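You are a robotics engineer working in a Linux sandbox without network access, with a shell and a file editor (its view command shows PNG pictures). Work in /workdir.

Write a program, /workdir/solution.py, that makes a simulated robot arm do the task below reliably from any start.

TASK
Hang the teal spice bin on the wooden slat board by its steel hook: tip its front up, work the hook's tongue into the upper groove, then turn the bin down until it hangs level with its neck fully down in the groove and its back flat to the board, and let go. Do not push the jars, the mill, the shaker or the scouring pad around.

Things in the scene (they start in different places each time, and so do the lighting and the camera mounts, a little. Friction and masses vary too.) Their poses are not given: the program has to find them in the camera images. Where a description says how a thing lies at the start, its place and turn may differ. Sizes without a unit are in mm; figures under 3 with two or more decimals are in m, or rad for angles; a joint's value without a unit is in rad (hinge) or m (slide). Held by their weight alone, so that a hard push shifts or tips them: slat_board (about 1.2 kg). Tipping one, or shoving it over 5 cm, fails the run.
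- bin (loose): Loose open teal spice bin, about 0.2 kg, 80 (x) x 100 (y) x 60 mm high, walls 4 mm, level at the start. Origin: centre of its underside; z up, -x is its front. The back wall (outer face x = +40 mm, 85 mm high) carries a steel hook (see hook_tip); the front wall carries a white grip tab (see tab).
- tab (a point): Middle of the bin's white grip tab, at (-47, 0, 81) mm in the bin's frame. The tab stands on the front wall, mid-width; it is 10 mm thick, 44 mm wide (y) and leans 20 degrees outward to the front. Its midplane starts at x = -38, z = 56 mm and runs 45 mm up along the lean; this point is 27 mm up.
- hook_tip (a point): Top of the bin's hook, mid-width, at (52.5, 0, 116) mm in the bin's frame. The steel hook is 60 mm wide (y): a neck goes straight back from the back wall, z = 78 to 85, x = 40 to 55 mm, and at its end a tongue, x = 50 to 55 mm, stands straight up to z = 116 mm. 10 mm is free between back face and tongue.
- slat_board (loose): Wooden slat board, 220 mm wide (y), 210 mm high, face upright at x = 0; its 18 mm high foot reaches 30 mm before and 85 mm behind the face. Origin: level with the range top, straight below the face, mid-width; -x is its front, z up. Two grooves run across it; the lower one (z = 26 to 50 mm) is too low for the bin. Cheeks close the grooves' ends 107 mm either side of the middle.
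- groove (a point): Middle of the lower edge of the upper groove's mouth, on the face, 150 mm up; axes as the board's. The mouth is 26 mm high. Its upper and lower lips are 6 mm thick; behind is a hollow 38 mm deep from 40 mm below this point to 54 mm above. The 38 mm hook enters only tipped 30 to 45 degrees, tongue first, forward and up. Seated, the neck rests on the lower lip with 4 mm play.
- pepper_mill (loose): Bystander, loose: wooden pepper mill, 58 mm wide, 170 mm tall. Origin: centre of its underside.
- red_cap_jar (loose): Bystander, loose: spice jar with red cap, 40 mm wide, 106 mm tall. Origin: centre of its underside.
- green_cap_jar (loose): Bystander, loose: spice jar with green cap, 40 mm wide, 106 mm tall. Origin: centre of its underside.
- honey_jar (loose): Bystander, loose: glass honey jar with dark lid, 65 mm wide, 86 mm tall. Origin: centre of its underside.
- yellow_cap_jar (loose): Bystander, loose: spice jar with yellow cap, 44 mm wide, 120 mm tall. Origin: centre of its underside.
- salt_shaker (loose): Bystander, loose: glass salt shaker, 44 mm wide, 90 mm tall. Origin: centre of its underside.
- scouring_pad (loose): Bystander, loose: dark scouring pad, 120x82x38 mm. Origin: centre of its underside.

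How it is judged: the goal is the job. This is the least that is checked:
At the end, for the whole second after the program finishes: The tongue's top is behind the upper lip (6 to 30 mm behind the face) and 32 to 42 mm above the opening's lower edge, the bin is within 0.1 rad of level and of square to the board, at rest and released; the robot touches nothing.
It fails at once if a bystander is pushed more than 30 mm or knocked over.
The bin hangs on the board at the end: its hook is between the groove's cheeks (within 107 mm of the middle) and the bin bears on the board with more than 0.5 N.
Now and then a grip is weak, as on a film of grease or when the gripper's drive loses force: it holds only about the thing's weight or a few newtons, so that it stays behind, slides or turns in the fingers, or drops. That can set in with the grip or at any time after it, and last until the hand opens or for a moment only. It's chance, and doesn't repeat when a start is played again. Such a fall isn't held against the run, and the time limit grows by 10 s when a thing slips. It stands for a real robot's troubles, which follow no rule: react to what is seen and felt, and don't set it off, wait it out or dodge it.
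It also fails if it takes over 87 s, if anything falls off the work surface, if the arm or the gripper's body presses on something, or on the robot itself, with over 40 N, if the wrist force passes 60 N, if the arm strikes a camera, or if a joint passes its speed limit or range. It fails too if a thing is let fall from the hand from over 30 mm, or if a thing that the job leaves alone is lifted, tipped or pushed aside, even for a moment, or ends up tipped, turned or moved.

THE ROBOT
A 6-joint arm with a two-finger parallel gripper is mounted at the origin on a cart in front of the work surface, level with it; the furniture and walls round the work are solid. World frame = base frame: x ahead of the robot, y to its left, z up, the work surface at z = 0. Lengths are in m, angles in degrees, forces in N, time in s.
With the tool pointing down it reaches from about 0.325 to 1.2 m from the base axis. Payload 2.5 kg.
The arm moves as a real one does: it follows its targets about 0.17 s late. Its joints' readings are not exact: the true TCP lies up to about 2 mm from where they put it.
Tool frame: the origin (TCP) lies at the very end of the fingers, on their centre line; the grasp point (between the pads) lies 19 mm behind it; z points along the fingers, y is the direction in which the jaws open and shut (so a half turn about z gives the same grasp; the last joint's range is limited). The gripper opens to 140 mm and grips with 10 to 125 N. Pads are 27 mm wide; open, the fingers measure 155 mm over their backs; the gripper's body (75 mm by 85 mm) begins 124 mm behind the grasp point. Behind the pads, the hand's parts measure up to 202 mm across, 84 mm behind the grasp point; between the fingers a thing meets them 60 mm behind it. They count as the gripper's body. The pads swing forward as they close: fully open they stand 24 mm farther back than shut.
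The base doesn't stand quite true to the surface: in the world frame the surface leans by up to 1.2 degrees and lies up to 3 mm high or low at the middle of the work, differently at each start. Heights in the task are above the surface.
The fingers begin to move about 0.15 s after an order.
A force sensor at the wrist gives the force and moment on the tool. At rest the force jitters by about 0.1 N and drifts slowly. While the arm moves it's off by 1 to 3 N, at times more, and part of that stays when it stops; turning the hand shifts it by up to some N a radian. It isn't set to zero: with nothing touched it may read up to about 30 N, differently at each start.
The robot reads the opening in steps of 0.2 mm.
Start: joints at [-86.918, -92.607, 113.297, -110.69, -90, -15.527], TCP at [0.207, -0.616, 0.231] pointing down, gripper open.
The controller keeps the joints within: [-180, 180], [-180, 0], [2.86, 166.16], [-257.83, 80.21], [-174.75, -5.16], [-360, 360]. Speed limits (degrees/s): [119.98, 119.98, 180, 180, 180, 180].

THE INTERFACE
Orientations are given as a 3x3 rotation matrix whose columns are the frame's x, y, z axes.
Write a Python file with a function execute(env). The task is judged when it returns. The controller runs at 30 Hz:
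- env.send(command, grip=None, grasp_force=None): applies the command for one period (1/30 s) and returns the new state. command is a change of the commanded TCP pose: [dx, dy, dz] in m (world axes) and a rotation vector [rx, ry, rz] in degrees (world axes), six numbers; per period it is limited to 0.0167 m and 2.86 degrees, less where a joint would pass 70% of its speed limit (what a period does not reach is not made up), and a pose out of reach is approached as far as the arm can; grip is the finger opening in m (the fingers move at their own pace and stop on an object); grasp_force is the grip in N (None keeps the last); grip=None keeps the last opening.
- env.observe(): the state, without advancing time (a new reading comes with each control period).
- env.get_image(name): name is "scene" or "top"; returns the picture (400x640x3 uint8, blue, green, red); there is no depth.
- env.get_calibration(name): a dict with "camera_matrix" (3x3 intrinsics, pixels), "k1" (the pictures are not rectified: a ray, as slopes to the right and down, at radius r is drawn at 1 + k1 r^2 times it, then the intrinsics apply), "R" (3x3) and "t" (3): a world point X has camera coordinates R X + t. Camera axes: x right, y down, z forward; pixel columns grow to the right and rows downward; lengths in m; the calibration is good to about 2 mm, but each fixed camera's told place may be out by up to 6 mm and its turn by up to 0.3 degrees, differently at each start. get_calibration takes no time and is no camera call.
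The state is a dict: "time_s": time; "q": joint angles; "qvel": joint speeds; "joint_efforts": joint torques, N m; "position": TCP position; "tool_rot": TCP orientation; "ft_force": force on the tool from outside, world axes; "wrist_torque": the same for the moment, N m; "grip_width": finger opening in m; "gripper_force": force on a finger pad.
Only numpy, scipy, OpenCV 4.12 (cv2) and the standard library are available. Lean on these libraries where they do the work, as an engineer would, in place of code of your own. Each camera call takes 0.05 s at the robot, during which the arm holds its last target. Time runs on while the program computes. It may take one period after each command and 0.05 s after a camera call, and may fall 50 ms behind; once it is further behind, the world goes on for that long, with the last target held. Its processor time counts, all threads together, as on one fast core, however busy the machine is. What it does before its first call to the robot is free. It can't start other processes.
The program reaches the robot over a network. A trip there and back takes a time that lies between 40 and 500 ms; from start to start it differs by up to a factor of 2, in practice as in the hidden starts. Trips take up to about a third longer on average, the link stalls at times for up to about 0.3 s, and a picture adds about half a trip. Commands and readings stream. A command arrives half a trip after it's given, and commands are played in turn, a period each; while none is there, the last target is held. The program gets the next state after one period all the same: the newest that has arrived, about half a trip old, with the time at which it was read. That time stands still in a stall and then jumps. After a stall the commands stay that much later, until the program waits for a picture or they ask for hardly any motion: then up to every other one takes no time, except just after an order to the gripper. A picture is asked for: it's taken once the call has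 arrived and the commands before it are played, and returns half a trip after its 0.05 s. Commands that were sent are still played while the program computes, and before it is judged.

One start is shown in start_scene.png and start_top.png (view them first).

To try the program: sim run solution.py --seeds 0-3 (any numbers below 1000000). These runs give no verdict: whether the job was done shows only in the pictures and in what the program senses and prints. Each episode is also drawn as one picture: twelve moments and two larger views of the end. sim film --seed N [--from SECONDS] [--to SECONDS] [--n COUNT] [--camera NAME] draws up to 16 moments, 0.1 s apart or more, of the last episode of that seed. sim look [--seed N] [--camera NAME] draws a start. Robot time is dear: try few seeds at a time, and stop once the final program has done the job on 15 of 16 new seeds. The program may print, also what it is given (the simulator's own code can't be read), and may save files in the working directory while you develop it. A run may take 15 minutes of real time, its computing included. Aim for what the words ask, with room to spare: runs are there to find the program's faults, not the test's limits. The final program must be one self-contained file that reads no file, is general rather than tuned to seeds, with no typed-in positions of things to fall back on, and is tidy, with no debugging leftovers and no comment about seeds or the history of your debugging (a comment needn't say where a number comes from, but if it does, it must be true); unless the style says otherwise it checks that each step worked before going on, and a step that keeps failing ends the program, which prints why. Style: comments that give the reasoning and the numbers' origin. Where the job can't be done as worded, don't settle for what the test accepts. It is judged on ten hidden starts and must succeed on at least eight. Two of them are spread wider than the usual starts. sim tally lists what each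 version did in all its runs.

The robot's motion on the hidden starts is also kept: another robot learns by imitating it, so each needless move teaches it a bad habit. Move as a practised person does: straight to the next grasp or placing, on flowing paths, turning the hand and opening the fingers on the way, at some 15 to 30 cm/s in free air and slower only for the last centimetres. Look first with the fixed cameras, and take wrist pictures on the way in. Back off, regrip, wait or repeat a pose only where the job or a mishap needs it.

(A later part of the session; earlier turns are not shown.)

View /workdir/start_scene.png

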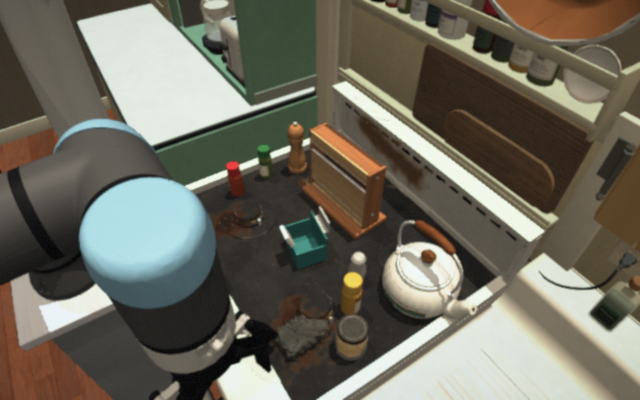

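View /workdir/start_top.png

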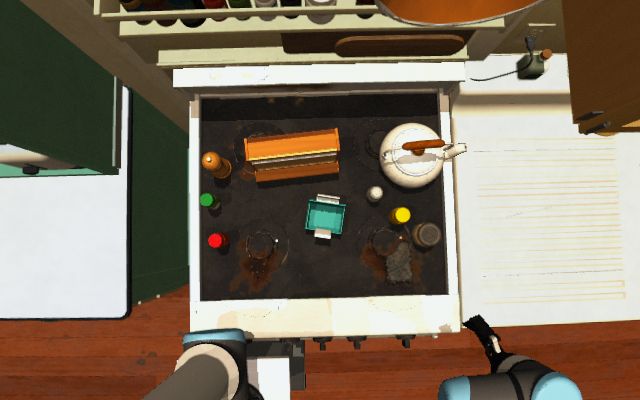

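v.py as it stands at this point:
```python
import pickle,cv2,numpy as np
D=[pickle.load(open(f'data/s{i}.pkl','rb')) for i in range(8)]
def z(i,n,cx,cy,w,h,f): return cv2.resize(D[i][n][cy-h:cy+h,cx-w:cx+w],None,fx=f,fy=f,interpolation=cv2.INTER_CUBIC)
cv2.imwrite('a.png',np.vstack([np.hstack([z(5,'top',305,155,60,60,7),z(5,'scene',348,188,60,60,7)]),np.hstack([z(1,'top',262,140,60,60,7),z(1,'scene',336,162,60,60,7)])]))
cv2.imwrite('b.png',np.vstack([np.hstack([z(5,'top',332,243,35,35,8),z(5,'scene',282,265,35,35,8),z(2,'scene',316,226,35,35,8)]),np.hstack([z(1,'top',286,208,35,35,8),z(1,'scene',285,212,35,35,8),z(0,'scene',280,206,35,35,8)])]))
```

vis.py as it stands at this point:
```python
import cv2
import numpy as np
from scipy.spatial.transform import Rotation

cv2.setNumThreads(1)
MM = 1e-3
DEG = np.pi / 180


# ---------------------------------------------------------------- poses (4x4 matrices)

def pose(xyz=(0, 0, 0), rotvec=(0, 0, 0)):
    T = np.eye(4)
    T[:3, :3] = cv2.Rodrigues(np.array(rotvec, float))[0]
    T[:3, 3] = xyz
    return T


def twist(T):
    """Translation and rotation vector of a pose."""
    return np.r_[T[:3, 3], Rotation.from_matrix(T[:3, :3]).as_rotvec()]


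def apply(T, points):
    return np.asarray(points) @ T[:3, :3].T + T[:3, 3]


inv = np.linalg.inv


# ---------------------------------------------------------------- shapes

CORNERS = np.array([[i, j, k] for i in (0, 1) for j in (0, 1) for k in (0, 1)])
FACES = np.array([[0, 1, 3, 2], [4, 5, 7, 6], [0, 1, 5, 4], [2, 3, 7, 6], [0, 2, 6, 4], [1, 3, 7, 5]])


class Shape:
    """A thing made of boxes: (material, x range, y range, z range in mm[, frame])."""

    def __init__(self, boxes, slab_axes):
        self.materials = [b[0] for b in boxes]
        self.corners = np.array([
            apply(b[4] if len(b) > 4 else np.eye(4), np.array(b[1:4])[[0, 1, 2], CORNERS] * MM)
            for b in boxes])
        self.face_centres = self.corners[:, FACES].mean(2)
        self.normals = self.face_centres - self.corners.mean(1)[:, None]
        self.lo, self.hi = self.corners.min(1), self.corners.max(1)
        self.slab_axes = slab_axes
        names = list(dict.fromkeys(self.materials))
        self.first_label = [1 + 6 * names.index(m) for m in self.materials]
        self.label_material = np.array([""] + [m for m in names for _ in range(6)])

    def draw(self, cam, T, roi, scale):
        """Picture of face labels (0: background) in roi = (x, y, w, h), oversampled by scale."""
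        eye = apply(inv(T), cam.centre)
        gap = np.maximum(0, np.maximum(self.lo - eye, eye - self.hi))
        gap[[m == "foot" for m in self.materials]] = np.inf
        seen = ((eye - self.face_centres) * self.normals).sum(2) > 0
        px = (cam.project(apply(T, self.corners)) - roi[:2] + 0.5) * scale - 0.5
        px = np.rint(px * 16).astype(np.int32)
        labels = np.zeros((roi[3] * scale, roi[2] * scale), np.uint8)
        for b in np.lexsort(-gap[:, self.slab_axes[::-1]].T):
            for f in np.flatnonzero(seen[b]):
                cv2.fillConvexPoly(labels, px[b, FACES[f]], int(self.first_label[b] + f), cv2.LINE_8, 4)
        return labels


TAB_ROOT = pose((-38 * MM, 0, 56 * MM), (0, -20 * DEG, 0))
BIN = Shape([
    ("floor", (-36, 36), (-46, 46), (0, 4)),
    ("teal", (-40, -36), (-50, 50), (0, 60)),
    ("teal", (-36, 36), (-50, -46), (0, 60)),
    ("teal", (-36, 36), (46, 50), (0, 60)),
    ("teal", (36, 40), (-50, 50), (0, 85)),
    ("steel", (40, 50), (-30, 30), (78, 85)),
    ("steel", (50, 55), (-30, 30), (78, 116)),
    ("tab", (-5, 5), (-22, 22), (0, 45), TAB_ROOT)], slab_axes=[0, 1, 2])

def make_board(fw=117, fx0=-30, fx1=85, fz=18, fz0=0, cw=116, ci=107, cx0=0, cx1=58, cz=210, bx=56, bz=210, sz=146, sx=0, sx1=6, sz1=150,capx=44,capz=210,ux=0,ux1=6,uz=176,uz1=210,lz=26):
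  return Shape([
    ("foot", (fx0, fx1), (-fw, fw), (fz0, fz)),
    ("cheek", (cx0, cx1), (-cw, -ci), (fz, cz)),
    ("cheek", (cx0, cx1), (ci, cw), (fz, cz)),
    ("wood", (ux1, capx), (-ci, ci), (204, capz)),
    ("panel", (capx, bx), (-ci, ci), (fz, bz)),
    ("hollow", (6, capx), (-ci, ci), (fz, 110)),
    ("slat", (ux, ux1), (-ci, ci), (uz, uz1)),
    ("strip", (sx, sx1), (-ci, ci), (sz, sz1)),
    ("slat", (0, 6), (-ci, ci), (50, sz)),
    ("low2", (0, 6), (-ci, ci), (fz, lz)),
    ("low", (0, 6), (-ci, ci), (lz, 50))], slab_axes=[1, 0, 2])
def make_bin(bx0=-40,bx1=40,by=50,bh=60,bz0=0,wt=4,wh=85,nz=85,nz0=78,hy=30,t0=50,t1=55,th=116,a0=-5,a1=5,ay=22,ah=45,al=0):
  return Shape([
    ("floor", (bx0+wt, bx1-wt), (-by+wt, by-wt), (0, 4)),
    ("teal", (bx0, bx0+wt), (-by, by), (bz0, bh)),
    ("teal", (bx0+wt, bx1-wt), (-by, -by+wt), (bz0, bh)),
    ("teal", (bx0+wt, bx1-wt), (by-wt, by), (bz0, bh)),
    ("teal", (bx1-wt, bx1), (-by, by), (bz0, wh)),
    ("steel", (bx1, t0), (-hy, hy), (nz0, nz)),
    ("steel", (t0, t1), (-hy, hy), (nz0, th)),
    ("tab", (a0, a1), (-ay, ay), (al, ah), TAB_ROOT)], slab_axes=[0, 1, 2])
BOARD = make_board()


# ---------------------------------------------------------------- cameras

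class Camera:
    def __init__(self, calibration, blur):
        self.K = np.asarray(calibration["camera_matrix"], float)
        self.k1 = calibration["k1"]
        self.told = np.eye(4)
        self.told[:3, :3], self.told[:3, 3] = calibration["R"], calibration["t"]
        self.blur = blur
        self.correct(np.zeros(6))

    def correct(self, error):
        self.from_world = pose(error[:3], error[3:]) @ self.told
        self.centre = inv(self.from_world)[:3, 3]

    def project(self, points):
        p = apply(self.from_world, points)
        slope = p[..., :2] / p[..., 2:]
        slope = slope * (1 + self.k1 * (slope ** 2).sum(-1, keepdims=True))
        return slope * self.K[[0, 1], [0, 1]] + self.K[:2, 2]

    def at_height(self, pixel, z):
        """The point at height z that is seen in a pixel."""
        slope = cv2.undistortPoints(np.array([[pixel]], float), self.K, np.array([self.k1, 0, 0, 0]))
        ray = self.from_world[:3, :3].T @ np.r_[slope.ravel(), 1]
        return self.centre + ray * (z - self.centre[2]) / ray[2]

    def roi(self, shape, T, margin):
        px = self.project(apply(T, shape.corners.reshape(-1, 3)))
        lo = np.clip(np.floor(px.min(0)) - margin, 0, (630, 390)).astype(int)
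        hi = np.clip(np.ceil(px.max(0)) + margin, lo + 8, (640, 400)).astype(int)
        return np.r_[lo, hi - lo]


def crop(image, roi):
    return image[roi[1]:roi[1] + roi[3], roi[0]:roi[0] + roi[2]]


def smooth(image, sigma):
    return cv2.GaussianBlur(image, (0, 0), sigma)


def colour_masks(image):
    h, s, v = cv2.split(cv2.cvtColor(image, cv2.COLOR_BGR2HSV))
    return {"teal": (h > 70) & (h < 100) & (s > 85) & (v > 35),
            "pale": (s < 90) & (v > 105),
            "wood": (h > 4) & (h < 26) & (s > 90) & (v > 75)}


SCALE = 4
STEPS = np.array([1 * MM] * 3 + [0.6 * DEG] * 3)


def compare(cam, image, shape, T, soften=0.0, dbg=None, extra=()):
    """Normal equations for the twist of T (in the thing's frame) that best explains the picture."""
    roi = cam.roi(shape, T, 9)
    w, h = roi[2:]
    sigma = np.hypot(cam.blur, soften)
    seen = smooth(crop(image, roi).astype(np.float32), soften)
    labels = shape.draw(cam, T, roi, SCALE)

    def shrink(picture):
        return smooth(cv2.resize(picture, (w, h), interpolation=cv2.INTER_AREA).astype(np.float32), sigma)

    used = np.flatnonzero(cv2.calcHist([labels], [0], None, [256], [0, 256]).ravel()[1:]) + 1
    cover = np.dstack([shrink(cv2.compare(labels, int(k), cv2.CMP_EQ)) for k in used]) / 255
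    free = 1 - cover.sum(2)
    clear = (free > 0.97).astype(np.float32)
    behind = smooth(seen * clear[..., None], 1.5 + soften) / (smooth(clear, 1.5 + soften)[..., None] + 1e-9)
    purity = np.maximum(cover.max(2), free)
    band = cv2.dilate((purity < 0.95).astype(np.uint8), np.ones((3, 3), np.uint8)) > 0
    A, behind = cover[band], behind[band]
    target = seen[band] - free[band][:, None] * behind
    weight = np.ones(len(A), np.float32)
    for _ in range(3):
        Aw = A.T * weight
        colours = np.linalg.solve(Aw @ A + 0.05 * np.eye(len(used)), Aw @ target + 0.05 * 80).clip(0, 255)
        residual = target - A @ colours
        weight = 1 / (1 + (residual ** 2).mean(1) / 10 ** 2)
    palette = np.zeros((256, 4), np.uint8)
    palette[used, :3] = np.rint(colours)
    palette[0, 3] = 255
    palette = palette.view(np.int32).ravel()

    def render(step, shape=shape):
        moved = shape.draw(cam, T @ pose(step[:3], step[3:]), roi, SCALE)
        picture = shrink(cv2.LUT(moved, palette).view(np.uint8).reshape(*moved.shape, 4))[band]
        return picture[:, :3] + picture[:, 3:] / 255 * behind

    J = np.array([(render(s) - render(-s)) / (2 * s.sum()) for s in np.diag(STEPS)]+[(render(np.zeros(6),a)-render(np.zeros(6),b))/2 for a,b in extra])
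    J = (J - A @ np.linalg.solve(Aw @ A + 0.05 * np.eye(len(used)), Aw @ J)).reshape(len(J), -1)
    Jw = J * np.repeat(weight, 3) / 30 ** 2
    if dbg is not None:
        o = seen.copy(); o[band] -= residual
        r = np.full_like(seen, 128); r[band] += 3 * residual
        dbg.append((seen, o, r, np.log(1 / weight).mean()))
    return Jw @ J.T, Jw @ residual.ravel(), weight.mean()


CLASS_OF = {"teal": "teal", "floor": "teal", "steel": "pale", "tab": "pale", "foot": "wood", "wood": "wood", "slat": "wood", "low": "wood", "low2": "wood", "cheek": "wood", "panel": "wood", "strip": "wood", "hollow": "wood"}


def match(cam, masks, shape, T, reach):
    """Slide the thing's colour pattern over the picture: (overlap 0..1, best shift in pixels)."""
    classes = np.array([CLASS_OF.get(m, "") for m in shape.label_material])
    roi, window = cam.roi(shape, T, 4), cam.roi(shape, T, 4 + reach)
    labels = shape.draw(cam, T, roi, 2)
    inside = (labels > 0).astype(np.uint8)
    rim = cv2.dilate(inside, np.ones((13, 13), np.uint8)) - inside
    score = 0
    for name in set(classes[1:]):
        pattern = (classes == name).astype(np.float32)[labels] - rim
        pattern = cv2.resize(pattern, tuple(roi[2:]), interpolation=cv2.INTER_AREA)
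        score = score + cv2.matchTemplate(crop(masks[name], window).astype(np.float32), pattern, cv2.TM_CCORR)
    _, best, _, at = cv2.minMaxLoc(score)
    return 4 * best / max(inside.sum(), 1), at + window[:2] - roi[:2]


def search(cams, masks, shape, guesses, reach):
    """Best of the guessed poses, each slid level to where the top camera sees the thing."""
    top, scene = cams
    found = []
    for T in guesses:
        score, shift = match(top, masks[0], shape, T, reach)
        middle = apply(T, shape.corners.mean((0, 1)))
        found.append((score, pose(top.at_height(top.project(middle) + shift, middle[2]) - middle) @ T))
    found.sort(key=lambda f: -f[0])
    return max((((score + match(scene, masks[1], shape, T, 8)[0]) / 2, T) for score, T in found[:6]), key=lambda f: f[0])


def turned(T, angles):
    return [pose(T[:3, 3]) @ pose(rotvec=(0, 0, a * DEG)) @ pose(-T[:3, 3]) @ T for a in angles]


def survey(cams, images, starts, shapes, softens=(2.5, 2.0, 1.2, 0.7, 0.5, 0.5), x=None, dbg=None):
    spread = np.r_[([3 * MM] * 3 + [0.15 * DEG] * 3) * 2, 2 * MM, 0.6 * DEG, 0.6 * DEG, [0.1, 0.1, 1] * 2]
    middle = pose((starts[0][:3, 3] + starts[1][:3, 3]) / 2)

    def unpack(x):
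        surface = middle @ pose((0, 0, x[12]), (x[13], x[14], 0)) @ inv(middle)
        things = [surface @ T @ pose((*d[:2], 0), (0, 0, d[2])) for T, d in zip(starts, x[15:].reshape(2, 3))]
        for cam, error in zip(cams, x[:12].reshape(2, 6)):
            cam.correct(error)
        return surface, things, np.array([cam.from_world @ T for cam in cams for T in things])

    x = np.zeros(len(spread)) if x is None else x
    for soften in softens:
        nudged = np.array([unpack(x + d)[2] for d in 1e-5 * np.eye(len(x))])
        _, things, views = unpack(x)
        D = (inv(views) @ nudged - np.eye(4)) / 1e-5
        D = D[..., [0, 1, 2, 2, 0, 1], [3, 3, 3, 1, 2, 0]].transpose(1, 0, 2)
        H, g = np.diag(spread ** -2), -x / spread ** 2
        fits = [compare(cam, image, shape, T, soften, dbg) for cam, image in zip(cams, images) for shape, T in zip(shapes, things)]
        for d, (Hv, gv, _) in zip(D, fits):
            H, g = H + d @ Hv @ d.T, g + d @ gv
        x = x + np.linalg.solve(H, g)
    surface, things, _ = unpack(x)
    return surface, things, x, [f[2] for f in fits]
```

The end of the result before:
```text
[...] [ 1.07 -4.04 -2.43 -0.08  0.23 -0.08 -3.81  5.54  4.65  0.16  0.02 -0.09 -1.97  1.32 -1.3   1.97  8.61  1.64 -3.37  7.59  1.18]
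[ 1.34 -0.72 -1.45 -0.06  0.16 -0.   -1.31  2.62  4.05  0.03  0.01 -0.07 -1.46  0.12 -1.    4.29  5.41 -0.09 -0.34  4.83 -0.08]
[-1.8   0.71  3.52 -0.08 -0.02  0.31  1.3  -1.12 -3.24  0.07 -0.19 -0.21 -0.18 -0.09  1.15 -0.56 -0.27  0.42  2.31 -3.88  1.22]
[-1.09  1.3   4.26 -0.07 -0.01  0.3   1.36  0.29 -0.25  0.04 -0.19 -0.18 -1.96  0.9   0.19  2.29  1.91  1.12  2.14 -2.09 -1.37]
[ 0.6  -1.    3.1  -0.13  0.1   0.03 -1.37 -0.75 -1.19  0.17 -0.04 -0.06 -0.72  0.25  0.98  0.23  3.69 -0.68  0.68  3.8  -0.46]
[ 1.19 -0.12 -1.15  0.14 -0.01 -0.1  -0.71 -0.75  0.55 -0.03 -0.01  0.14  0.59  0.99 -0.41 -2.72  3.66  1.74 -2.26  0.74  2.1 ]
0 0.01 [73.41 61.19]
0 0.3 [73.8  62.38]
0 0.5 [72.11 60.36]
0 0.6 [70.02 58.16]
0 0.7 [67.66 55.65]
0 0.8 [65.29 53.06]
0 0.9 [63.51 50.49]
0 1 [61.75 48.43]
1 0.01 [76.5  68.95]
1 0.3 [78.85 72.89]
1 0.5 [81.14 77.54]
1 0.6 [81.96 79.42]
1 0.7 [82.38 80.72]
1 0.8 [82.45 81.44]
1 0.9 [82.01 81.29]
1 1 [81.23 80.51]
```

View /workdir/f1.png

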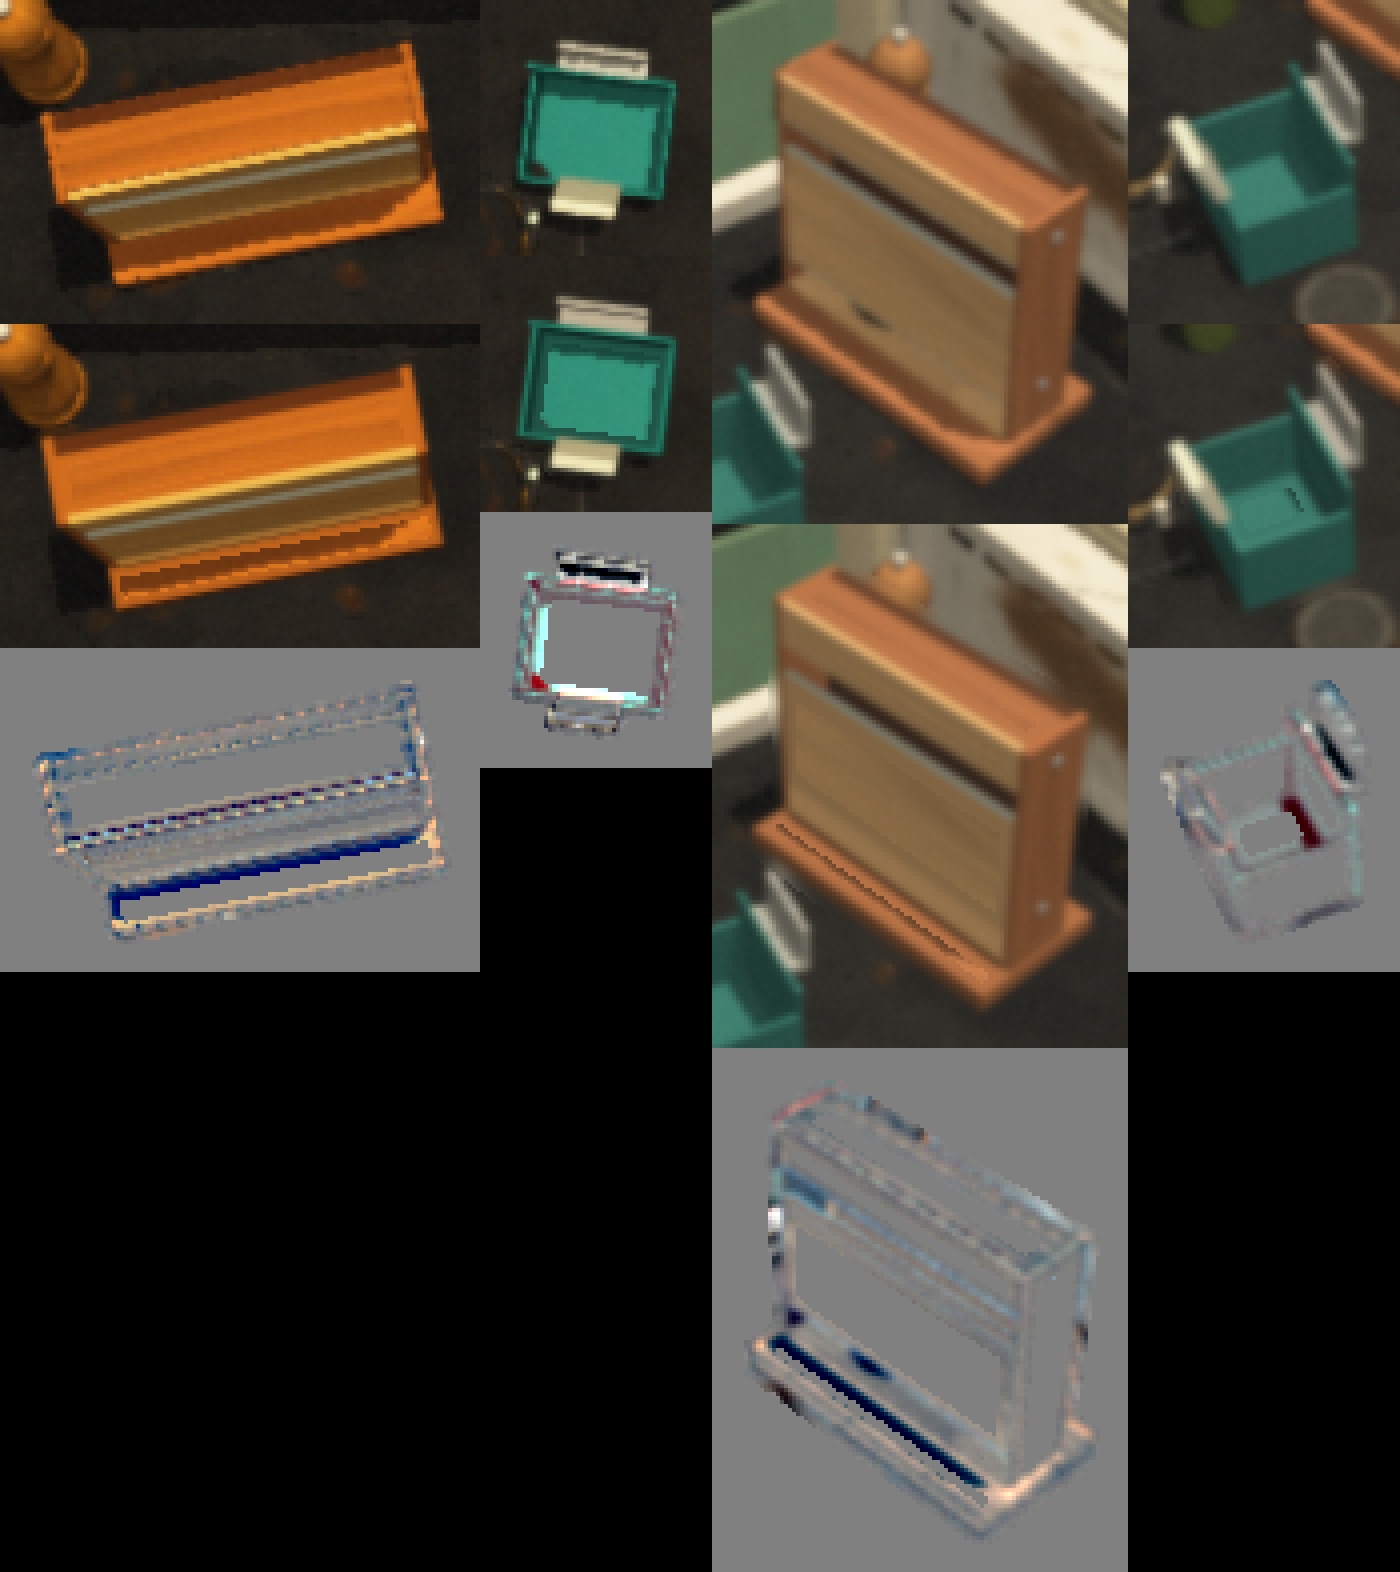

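```bash
cd /workdir; python3 - <<'E'
s=open('vis.py').read()
s=s.replace("BOARD = make_board()","BOARD = make_board(fw=119,fx0=-29,fz=16.5,fz0=1.5,cw=116.5,ci=109.5,cx0=.5,cx1=55.5,cz=211,bx=54.5,bz=211,sz=146.5,capx=43,capz=211.5,uz=175.5,lz=22)")
open('vis.py','w').write(s)
E
cat > mot1.py <<'E'

from scipy.ndimage import convolve1d
import pickle
np.set_printoptions(precision=2,suppress=True,linewidth=200)
DT=1/30
GRASP = TAB_ROOT @ np.array([[0,-1,0,0],[-1,0,0,0],[0,0,-1,8*MM],[0,0,0,1]])
HEEL = pose((55*MM,0,78*MM))
def tcp(s):
    T=np.eye(4); T[:3,:3]=s['tool_rot']; T[:3,3]=s['position']; return T
class Arm:
    def __init__(s,env): s.env=env; s.state=env.observe(); s.target=tcp(s.state); s.log=[]
    def step(s,T,**k):
        r=Rotation.from_matrix(T[:3,:3]@s.target[:3,:3].T).as_rotvec(degrees=True)
        s.state=s.env.send(np.r_[T[:3,3]-s.target[:3,3],r],**k); s.target=T; s.log.append((T,s.state))
    def wait(s,t,**k):
        for _ in range(round(t/DT)): s.step(s.target,**k)
    def move(s,way,blend=.5,**k):
        ref=way[-1][0]
        P=np.array([twist(inv(ref)@T) for T in [s.target]+[w[0] for w in way]]); d=np.diff(P,axis=0)
        t=np.r_[0,np.cumsum(np.maximum(np.linalg.norm(d[:,:3],axis=1)/[w[1] for w in way],np.linalg.norm(d[:,3:],axis=1)/(50*DEG)))]
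        n=round(blend/DT/2); ts=np.arange(-n,t[-1]/DT+n+1)*DT; w=np.hanning(2*n+3)[1:-1]
        for p in convolve1d(np.array([np.interp(ts,t,c) for c in P.T]),w/w.sum(),mode='nearest').T: s.step(ref@pose(p[:3],p[3:]),**k)
def execute(env):
    cal=[env.get_calibration(n) for n in ('top','scene')]
    cams=[Camera(cal[0],.3),Camera(cal[1],.8)]
    arm=Arm(env); shots=[]
    def look():
        ims=[env.get_image(n) for n in ('top','scene')]; shots.append((ims,env.observe())); return ims
    ims=look()
    M=[colour_masks(i) for i in ims]
    mid=pose(cams[0].at_height((320,200),0))
    s1,B=search(cams,M,BOARD,turned(mid,range(-40,41,8)),140); s1,B=search(cams,M,BOARD,turned(B,range(-6,7,2)),10)
    s2,b=search(cams,M,BIN,turned(mid,range(-75,76,15)),140); s2,b=search(cams,M,BIN,turned(b,range(-12,13,4)),10)
    S,(B,b),x,q=survey(cams,ims,[B,b],[BOARD,BIN])
    G=b@GRASP
    arm.move([(G@pose((0,0,-.14)),.28),(G@pose((0,0,-.04)),.2),(G,.08)],grip=.05,grasp_force=80)
    arm.wait(1.5,grip=0)
    look()
    pre=B@pose((-.05,0,.138),(0,43*DEG,0))@inv(HEEL)@GRASP
    arm.move([(pose((-.02,0,.1))@G,.15),(pre,.15)])
    arm.wait(1); look()
    lev=B@pose((-.03,0,.15))@inv(HEEL)@GRASP
    arm.move([(lev,.04)]); arm.wait(1); look()
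    pickle.dump(dict(cal=cal,shots=shots,log=arm.log,B=B,b=b,x=x),open('data/m%d.pkl'%(int(abs(cal[0]['t'][0])*1e8)%100000),'wb'))
E
cat vis.py mot1.py > e1.py; sim run e1.py --seeds 0-2
```

```text
seed 0: ran (17.16 s, 0.42 s of it while the program computed)
  peaks (forces smoothed over 0.04 s; joint_speed as a share of its limit): {'wrist_N': 3.81, 'joint_speed': 0.34}
seed 1: ran (17.48 s, 0.41 s of it while the program computed)
  peaks (forces smoothed over 0.04 s; joint_speed as a share of its limit): {'wrist_N': 5.21, 'joint_speed': 0.3}
seed 2: ran (18.74 s, 0.35 s of it while the program computed)
  peaks (forces smoothed over 0.04 s; joint_speed as a share of its limit): {'wrist_N': 6.08, 'joint_speed': 0.36}
seed 0 drawn, picture: /workdir/pics/film_11_0.png
seed 1 drawn, picture: /workdir/pics/film_11_1.png
seed 2 drawn, picture: /workdir/pics/film_11_2.png
3 run
```

View /workdir/pics/film_11_0.png

```bash
cd /workdir; mv data/m69182.pkl data/m0.pkl; mv data/m86074.pkl data/m1.pkl; mv data/m38143.pkl data/m2.pkl
python3 -c "import matplotlib" ; cat > v.py <<'E'
import pickle
from vis import *
np.set_printoptions(precision=2,suppress=True,linewidth=200)
D=[pickle.load(open(f'data/m{i}.pkl','rb')) for i in range(3)]
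cv2.imwrite('a.png',np.vstack([np.hstack([d['shots'][k][0][c] for d in D]) for k in (2,3) for c in (0,1)]))
L=D[1]['log']; f0=L[0][1]['ft_force']; m0=L[0][1]['wrist_torque']
for T,s in L[::6]: print('%.2f'%s['time_s'],T[:3,3]*1000,(s['position']-T[:3,3])*1000,s['ft_force']-f0,s['wrist_torque']-m0,'%.1f %.1f'%(s['grip_width']*1000,s['gripper_force']))
print([s[1]['q'] for s in D[1]['shots']])
E
python3 v.py
```

View /workdir/a.png

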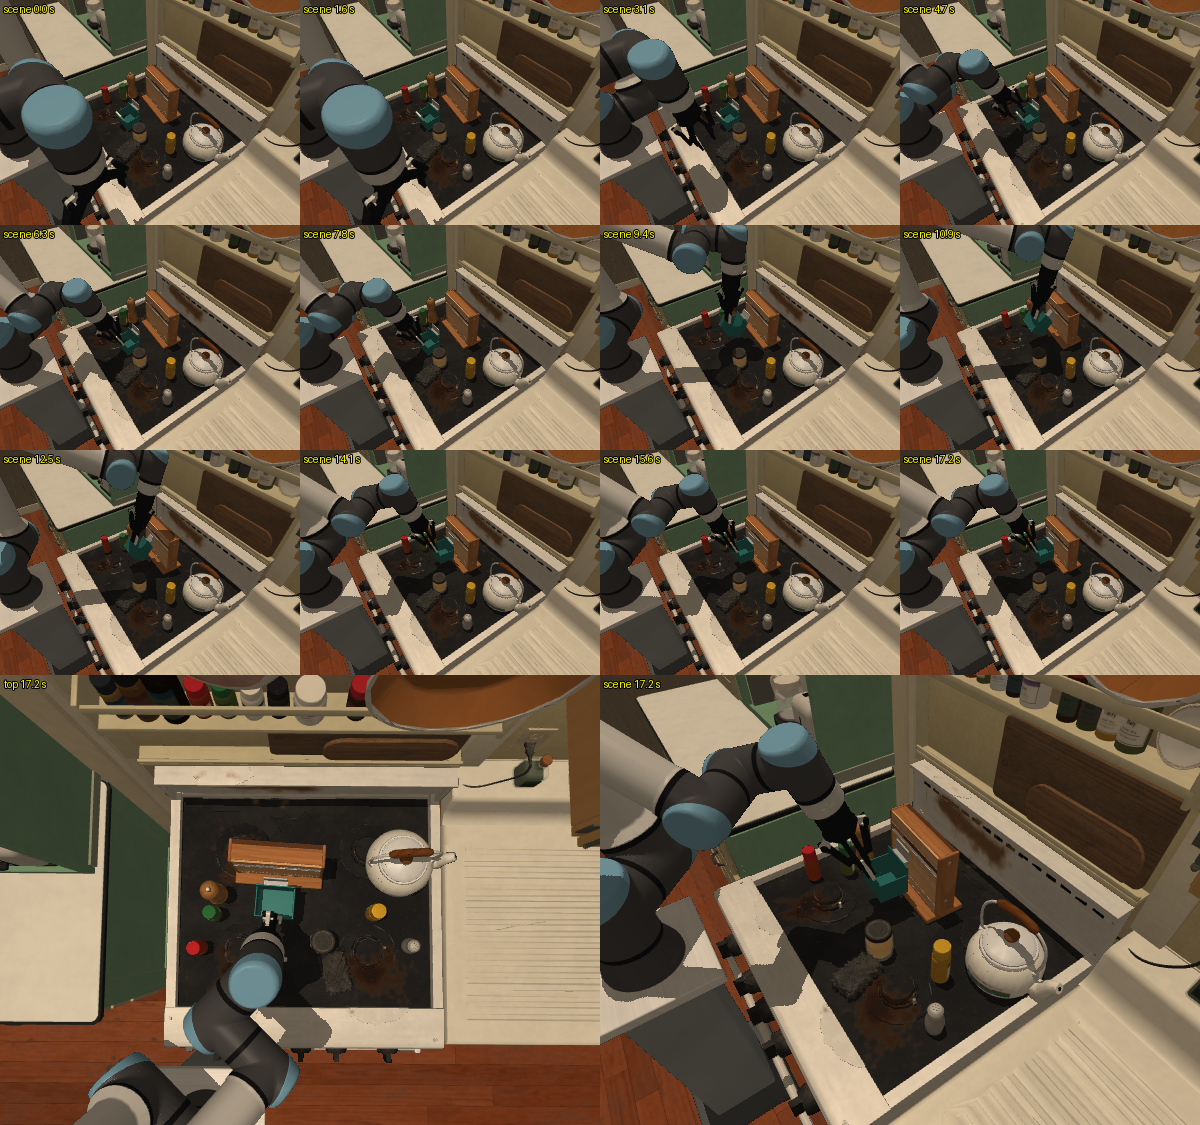

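```text
1.39 [ 207.43 -616.03  231.21] [-0.01  0.01  0.03] [0. 0. 0.] [0. 0. 0.] 139.9 0.0
1.62 [ 209.87 -611.56  230.85] [-2.46 -4.47  0.38] [-0.02  0.22  0.12] [0.   0.   0.01] 139.9 0.0
1.83 [ 225.95 -582.08  228.52] [-18.5  -33.93   2.69] [-0.07  0.07 -0.07] [ 0.   -0.01  0.01] 139.9 0.0
2.02 [ 252.01 -534.29  224.73] [-44.09 -80.88   6.4 ] [-0.36 -0.36 -0.41] [-0.07  0.03  0.  ] 113.6 0.0
2.24 [ 278.75 -485.24  220.85] [ -62.22 -114.19    9.01] [ 0.89 -0.24 -0.68] [-0.17  0.1   0.01] 59.3 0.0
2.42 [ 305.5  -436.2   216.97] [ -70.76 -130.18   10.44] [-0.19 -1.38  0.82] [-0.07  0.12 -0.01] 49.9 0.0
2.64 [ 332.25 -387.15  213.08] [ -68.2  -125.75   10.19] [0.51 0.31 0.7 ] [-0.01  0.19 -0.  ] 49.9 0.0
2.80 [ 358.99 -338.1   209.2 ] [ -74.86 -137.95   11.17] [-0.78 -0.69  1.62] [-0.04  0.26 -0.  ] 49.9 0.0
2.98 [ 385.74 -289.06  205.32] [ -79.17 -146.01   11.81] [-1.89 -0.08 -0.29] [-0.    0.32  0.01] 49.9 0.0
3.24 [ 412.49 -240.01  201.44] [ -70.31 -130.02   10.56] [-0.54  0.71 -1.42] [0.   0.42 0.02] 49.9 0.0
3.44 [ 438.62 -193.25  196.03] [ -69.65 -127.8    12.01] [-0.07 -0.63  1.88] [0.02 0.51 0.01] 49.9 0.0
3.64 [ 458.88 -168.31  176.09] [ -63.1  -103.77   28.01] [ 0.18 -0.39 -1.9 ] [0.04 0.6  0.01] 49.9 0.0
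3.83 [ 472.78 -166.99  140.48] [-51.41 -58.48  59.63] [-0.97  0.41 -0.31] [0.11 0.65 0.03] 49.9 0.0
4.03 [ 484.28 -168.6   107.25] [-38.73 -16.8   83.07] [-0.98  2.31  0.15] [0.25 0.68 0.08] 49.9 0.0
4.24 [ 491.39 -169.59   86.71] [-28.86   0.34  79.96] [-0.97  0.22  0.25] [0.17 0.73 0.04] 49.9 0.0
4.44 [ 496.43 -170.3    72.16] [-20.64   2.1   60.27] [-1.08 -0.34  0.52] [0.1  0.75 0.03] 49.9 0.0
4.62 [ 499.18 -170.68   64.22] [-14.31   1.7   41.7 ] [-0.37  0.1  -0.06] [0.1  0.78 0.03] 49.9 0.0
4.84 [ 499.5  -170.73   63.28] [-7.06  0.91 20.4 ] [-0.63  0.26 -0.03] [0.09 0.77 0.04] 49.9 0.0
5.03 [ 499.5  -170.73   63.28] [-2.63  0.34  7.43] [-1.13 -0.3   0.1 ] [0.1  0.77 0.02] 49.9 0.0
5.22 [ 499.5  -170.73   63.28] [-0.58  0.11  1.41] [-0.88  0.22 -0.13] [0.1  0.76 0.02] 49.9 0.0
5.43 [ 499.5  -170.73   63.28] [-0.07  0.05  0.08] [-0.86 -0.03  0.04] [0.1  0.77 0.03] 40.1 0.0
5.62 [ 499.5  -170.73   63.28] [ 0.3  -0.25  0.39] [-1.    0.27  4.43] [0.16 0.38 0.04] 7.6 79.6
5.83 [ 499.5  -170.73   63.28] [ 0.33 -0.3   0.43] [-1.35  0.27  4.97] [0.16 0.4  0.05] 7.6 79.6
6.03 [ 499.5  -170.73   63.28] [ 0.31 -0.24  0.41] [-1.43  0.26  5.02] [0.17 0.41 0.05] 7.6 79.6
6.22 [ 499.5  -170.73   63.28] [ 0.31 -0.23  0.39] [-1.28  0.36  4.96] [0.16 0.42 0.05] 7.6 79.6
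7.53 [ 499.48 -170.73   63.38] [ 0.35 -0.27  0.32] [-1.36  0.3   4.8 ] [0.17 0.4  0.04] 7.6 79.6
7.78 [ 498.2  -170.73   69.8 ] [ 1.62 -0.27 -6.1 ] [-1.34  0.34  4.99] [0.16 0.41 0.04] 7.6 79.6
7.98 [ 493.6  -170.73   92.8 ] [  6.19  -0.25 -29.1 ] [-1.29  0.16  4.8 ] [0.15 0.4  0.04] 7.6 79.6
8.17 [ 487.74 -170.73  122.12] [ 11.57   0.02 -58.25] [-1.   -0.02 -2.59] [0.18 1.17 0.02] 7.6 78.8
8.38 [ 484.01 -170.44  149.77] [ 13.17  -0.06 -76.94] [-0.9  -0.08 -1.91] [0.18 1.15 0.02] 7.6 78.8
8.58 [ 494.14 -168.32  166.07] [ -1.6   -2.4  -68.78] [-0.81  0.72 -2.77] [0.16 1.13 0.02] 7.6 78.8
8.79 [ 515.78 -164.68  172.94] [-28.97  -6.13 -45.83] [-0.75 -0.33 -2.5 ] [0.15 1.17 0.02] 7.6 78.8
8.99 [ 538.44 -160.91  178.98] [-52.47  -9.12 -26.93] [-2.56 -0.53 -1.98] [0.14 1.22 0.01] 7.6 78.9
9.17 [ 561.05 -157.14  185.  ] [-64.87 -10.9  -19.89] [-1.92 -0.09 -1.85] [0.1  0.89 0.02] 7.6 79.0
9.40 [ 579.43 -154.08  189.89] [-59.    -9.99 -15.79] [-1.16  0.25 -2.72] [0.09 0.23 0.02] 7.6 78.8
9.60 [ 585.16 -153.12  191.42] [-42.04  -7.24 -11.13] [-0.86  0.74 -1.4 ] [ 0.11 -0.29  0.04] 7.6 78.8
9.79 [ 585.3  -153.1   191.46] [-20.95  -3.69  -5.6 ] [ 0.69 -0.9  -0.76] [ 0.18 -0.87  0.04] 7.6 78.8
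10.00 [ 585.3  -153.1   191.46] [-4.95 -0.87 -1.62] [ 1.81  0.67 -2.69] [ 0.27 -1.27  0.04] 7.6 78.8
10.19 [ 585.3  -153.1   191.46] [-0.64 -0.02 -0.45] [ 0.58  0.5  -2.18] [ 0.26 -1.25  0.03] 7.6 78.8
10.33 [ 585.3  -153.1   191.46] [-0.2   0.07 -0.25] [ 0.32  0.04 -2.59] [ 0.26 -1.21  0.03] 7.6 78.8
10.60 [ 585.3  -153.1   191.46] [-0.11  0.06 -0.15] [ 0.26  0.08 -2.46] [ 0.26 -1.21  0.03] 7.6 78.8
11.93 [ 585.31 -153.1   191.43] [-0.11  0.06 -0.11] [ 0.2   0.11 -2.45] [ 0.26 -1.21  0.03] 7.6 78.8
12.13 [ 585.41 -153.07  189.69] [-0.22  0.05  1.61] [ 0.12  0.09 -2.49] [ 0.25 -1.21  0.02] 7.6 78.8
12.35 [ 585.78 -152.97  183.45] [-0.59 -0.06  7.87] [ 0.28  0.04 -2.47] [ 0.25 -1.21  0.04] 7.6 78.8
12.53 [ 586.25 -152.84  175.49] [-0.98 -0.19 15.37] [ 0.34  0.1  -2.2 ] [ 0.26 -1.22  0.03] 7.6 78.8
12.75 [ 586.72 -152.71  167.5 ] [-1.18 -0.25 19.42] [ 0.04 -0.45 -1.65] [ 0.23 -1.09  0.03] 7.6 78.8
12.95 [ 587.19 -152.58  159.52] [-1.32 -0.28 20.35] [ 0.59  0.43 -1.42] [ 0.16 -0.77  0.02] 7.6 78.7
13.15 [ 587.66 -152.45  151.53] [-1.39 -0.25 20.37] [-0.16  0.85 -1.56] [ 0.1  -0.44  0.02] 7.6 78.8
13.32 [ 588.13 -152.32  143.55] [-1.5  -0.3  21.67] [ 0.57  0.85 -2.3 ] [ 0.04 -0.16  0.02] 7.6 78.8
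13.48 [ 588.53 -152.21  136.74] [-1.47 -0.3  21.83] [-0.9  -0.58 -2.05] [-0.02  0.13  0.02] 7.6 78.8
13.72 [ 588.67 -152.17  134.32] [-1.01 -0.2  14.52] [-0.26 -0.28 -2.43] [-0.1   0.51 -0.  ] 7.6 78.8
13.94 [ 588.68 -152.17  134.23] [-0.58 -0.02  6.14] [-0.9   0.26 -2.27] [-0.18  0.89  0.  ] 7.6 78.8
14.14 [ 588.68 -152.17  134.23] [-0.48  0.11  1.04] [-0.91  0.01 -2.27] [-0.22  1.13 -0.01] 7.6 78.8
14.32 [ 588.68 -152.17  134.23] [-0.34  0.15 -0.16] [-0.82  0.07 -2.05] [-0.22  1.14  0.  ] 7.6 78.8
14.53 [ 588.68 -152.17  134.23] [-0.22  0.1  -0.24] [-0.72 -0.01 -2.14] [-0.23  1.14 -0.  ] 7.6 78.8
14.70 [ 588.68 -152.17  134.23] [-0.21  0.1  -0.24] [-0.51  0.04 -2.11] [-0.22  1.14 -0.01] 7.6 78.8
[array([ -86.92,  -92.61,  113.3 , -110.69,  -90.  ,  -15.53]), array([ -47.01, -103.78,  148.82, -150.28,  -77.99,   52.77]), array([ -23.63,  -82.38,  105.69,  -93.19, -102.77,   58.11]), array([ -40.64, -100.04,  136.06, -138.18,  -74.89,   40.56])]
Traceback (most recent call last):
  File "<string>", line 1, in <module>
    import matplotlib
ModuleNotFoundError: No module named 'matplotlib'
```

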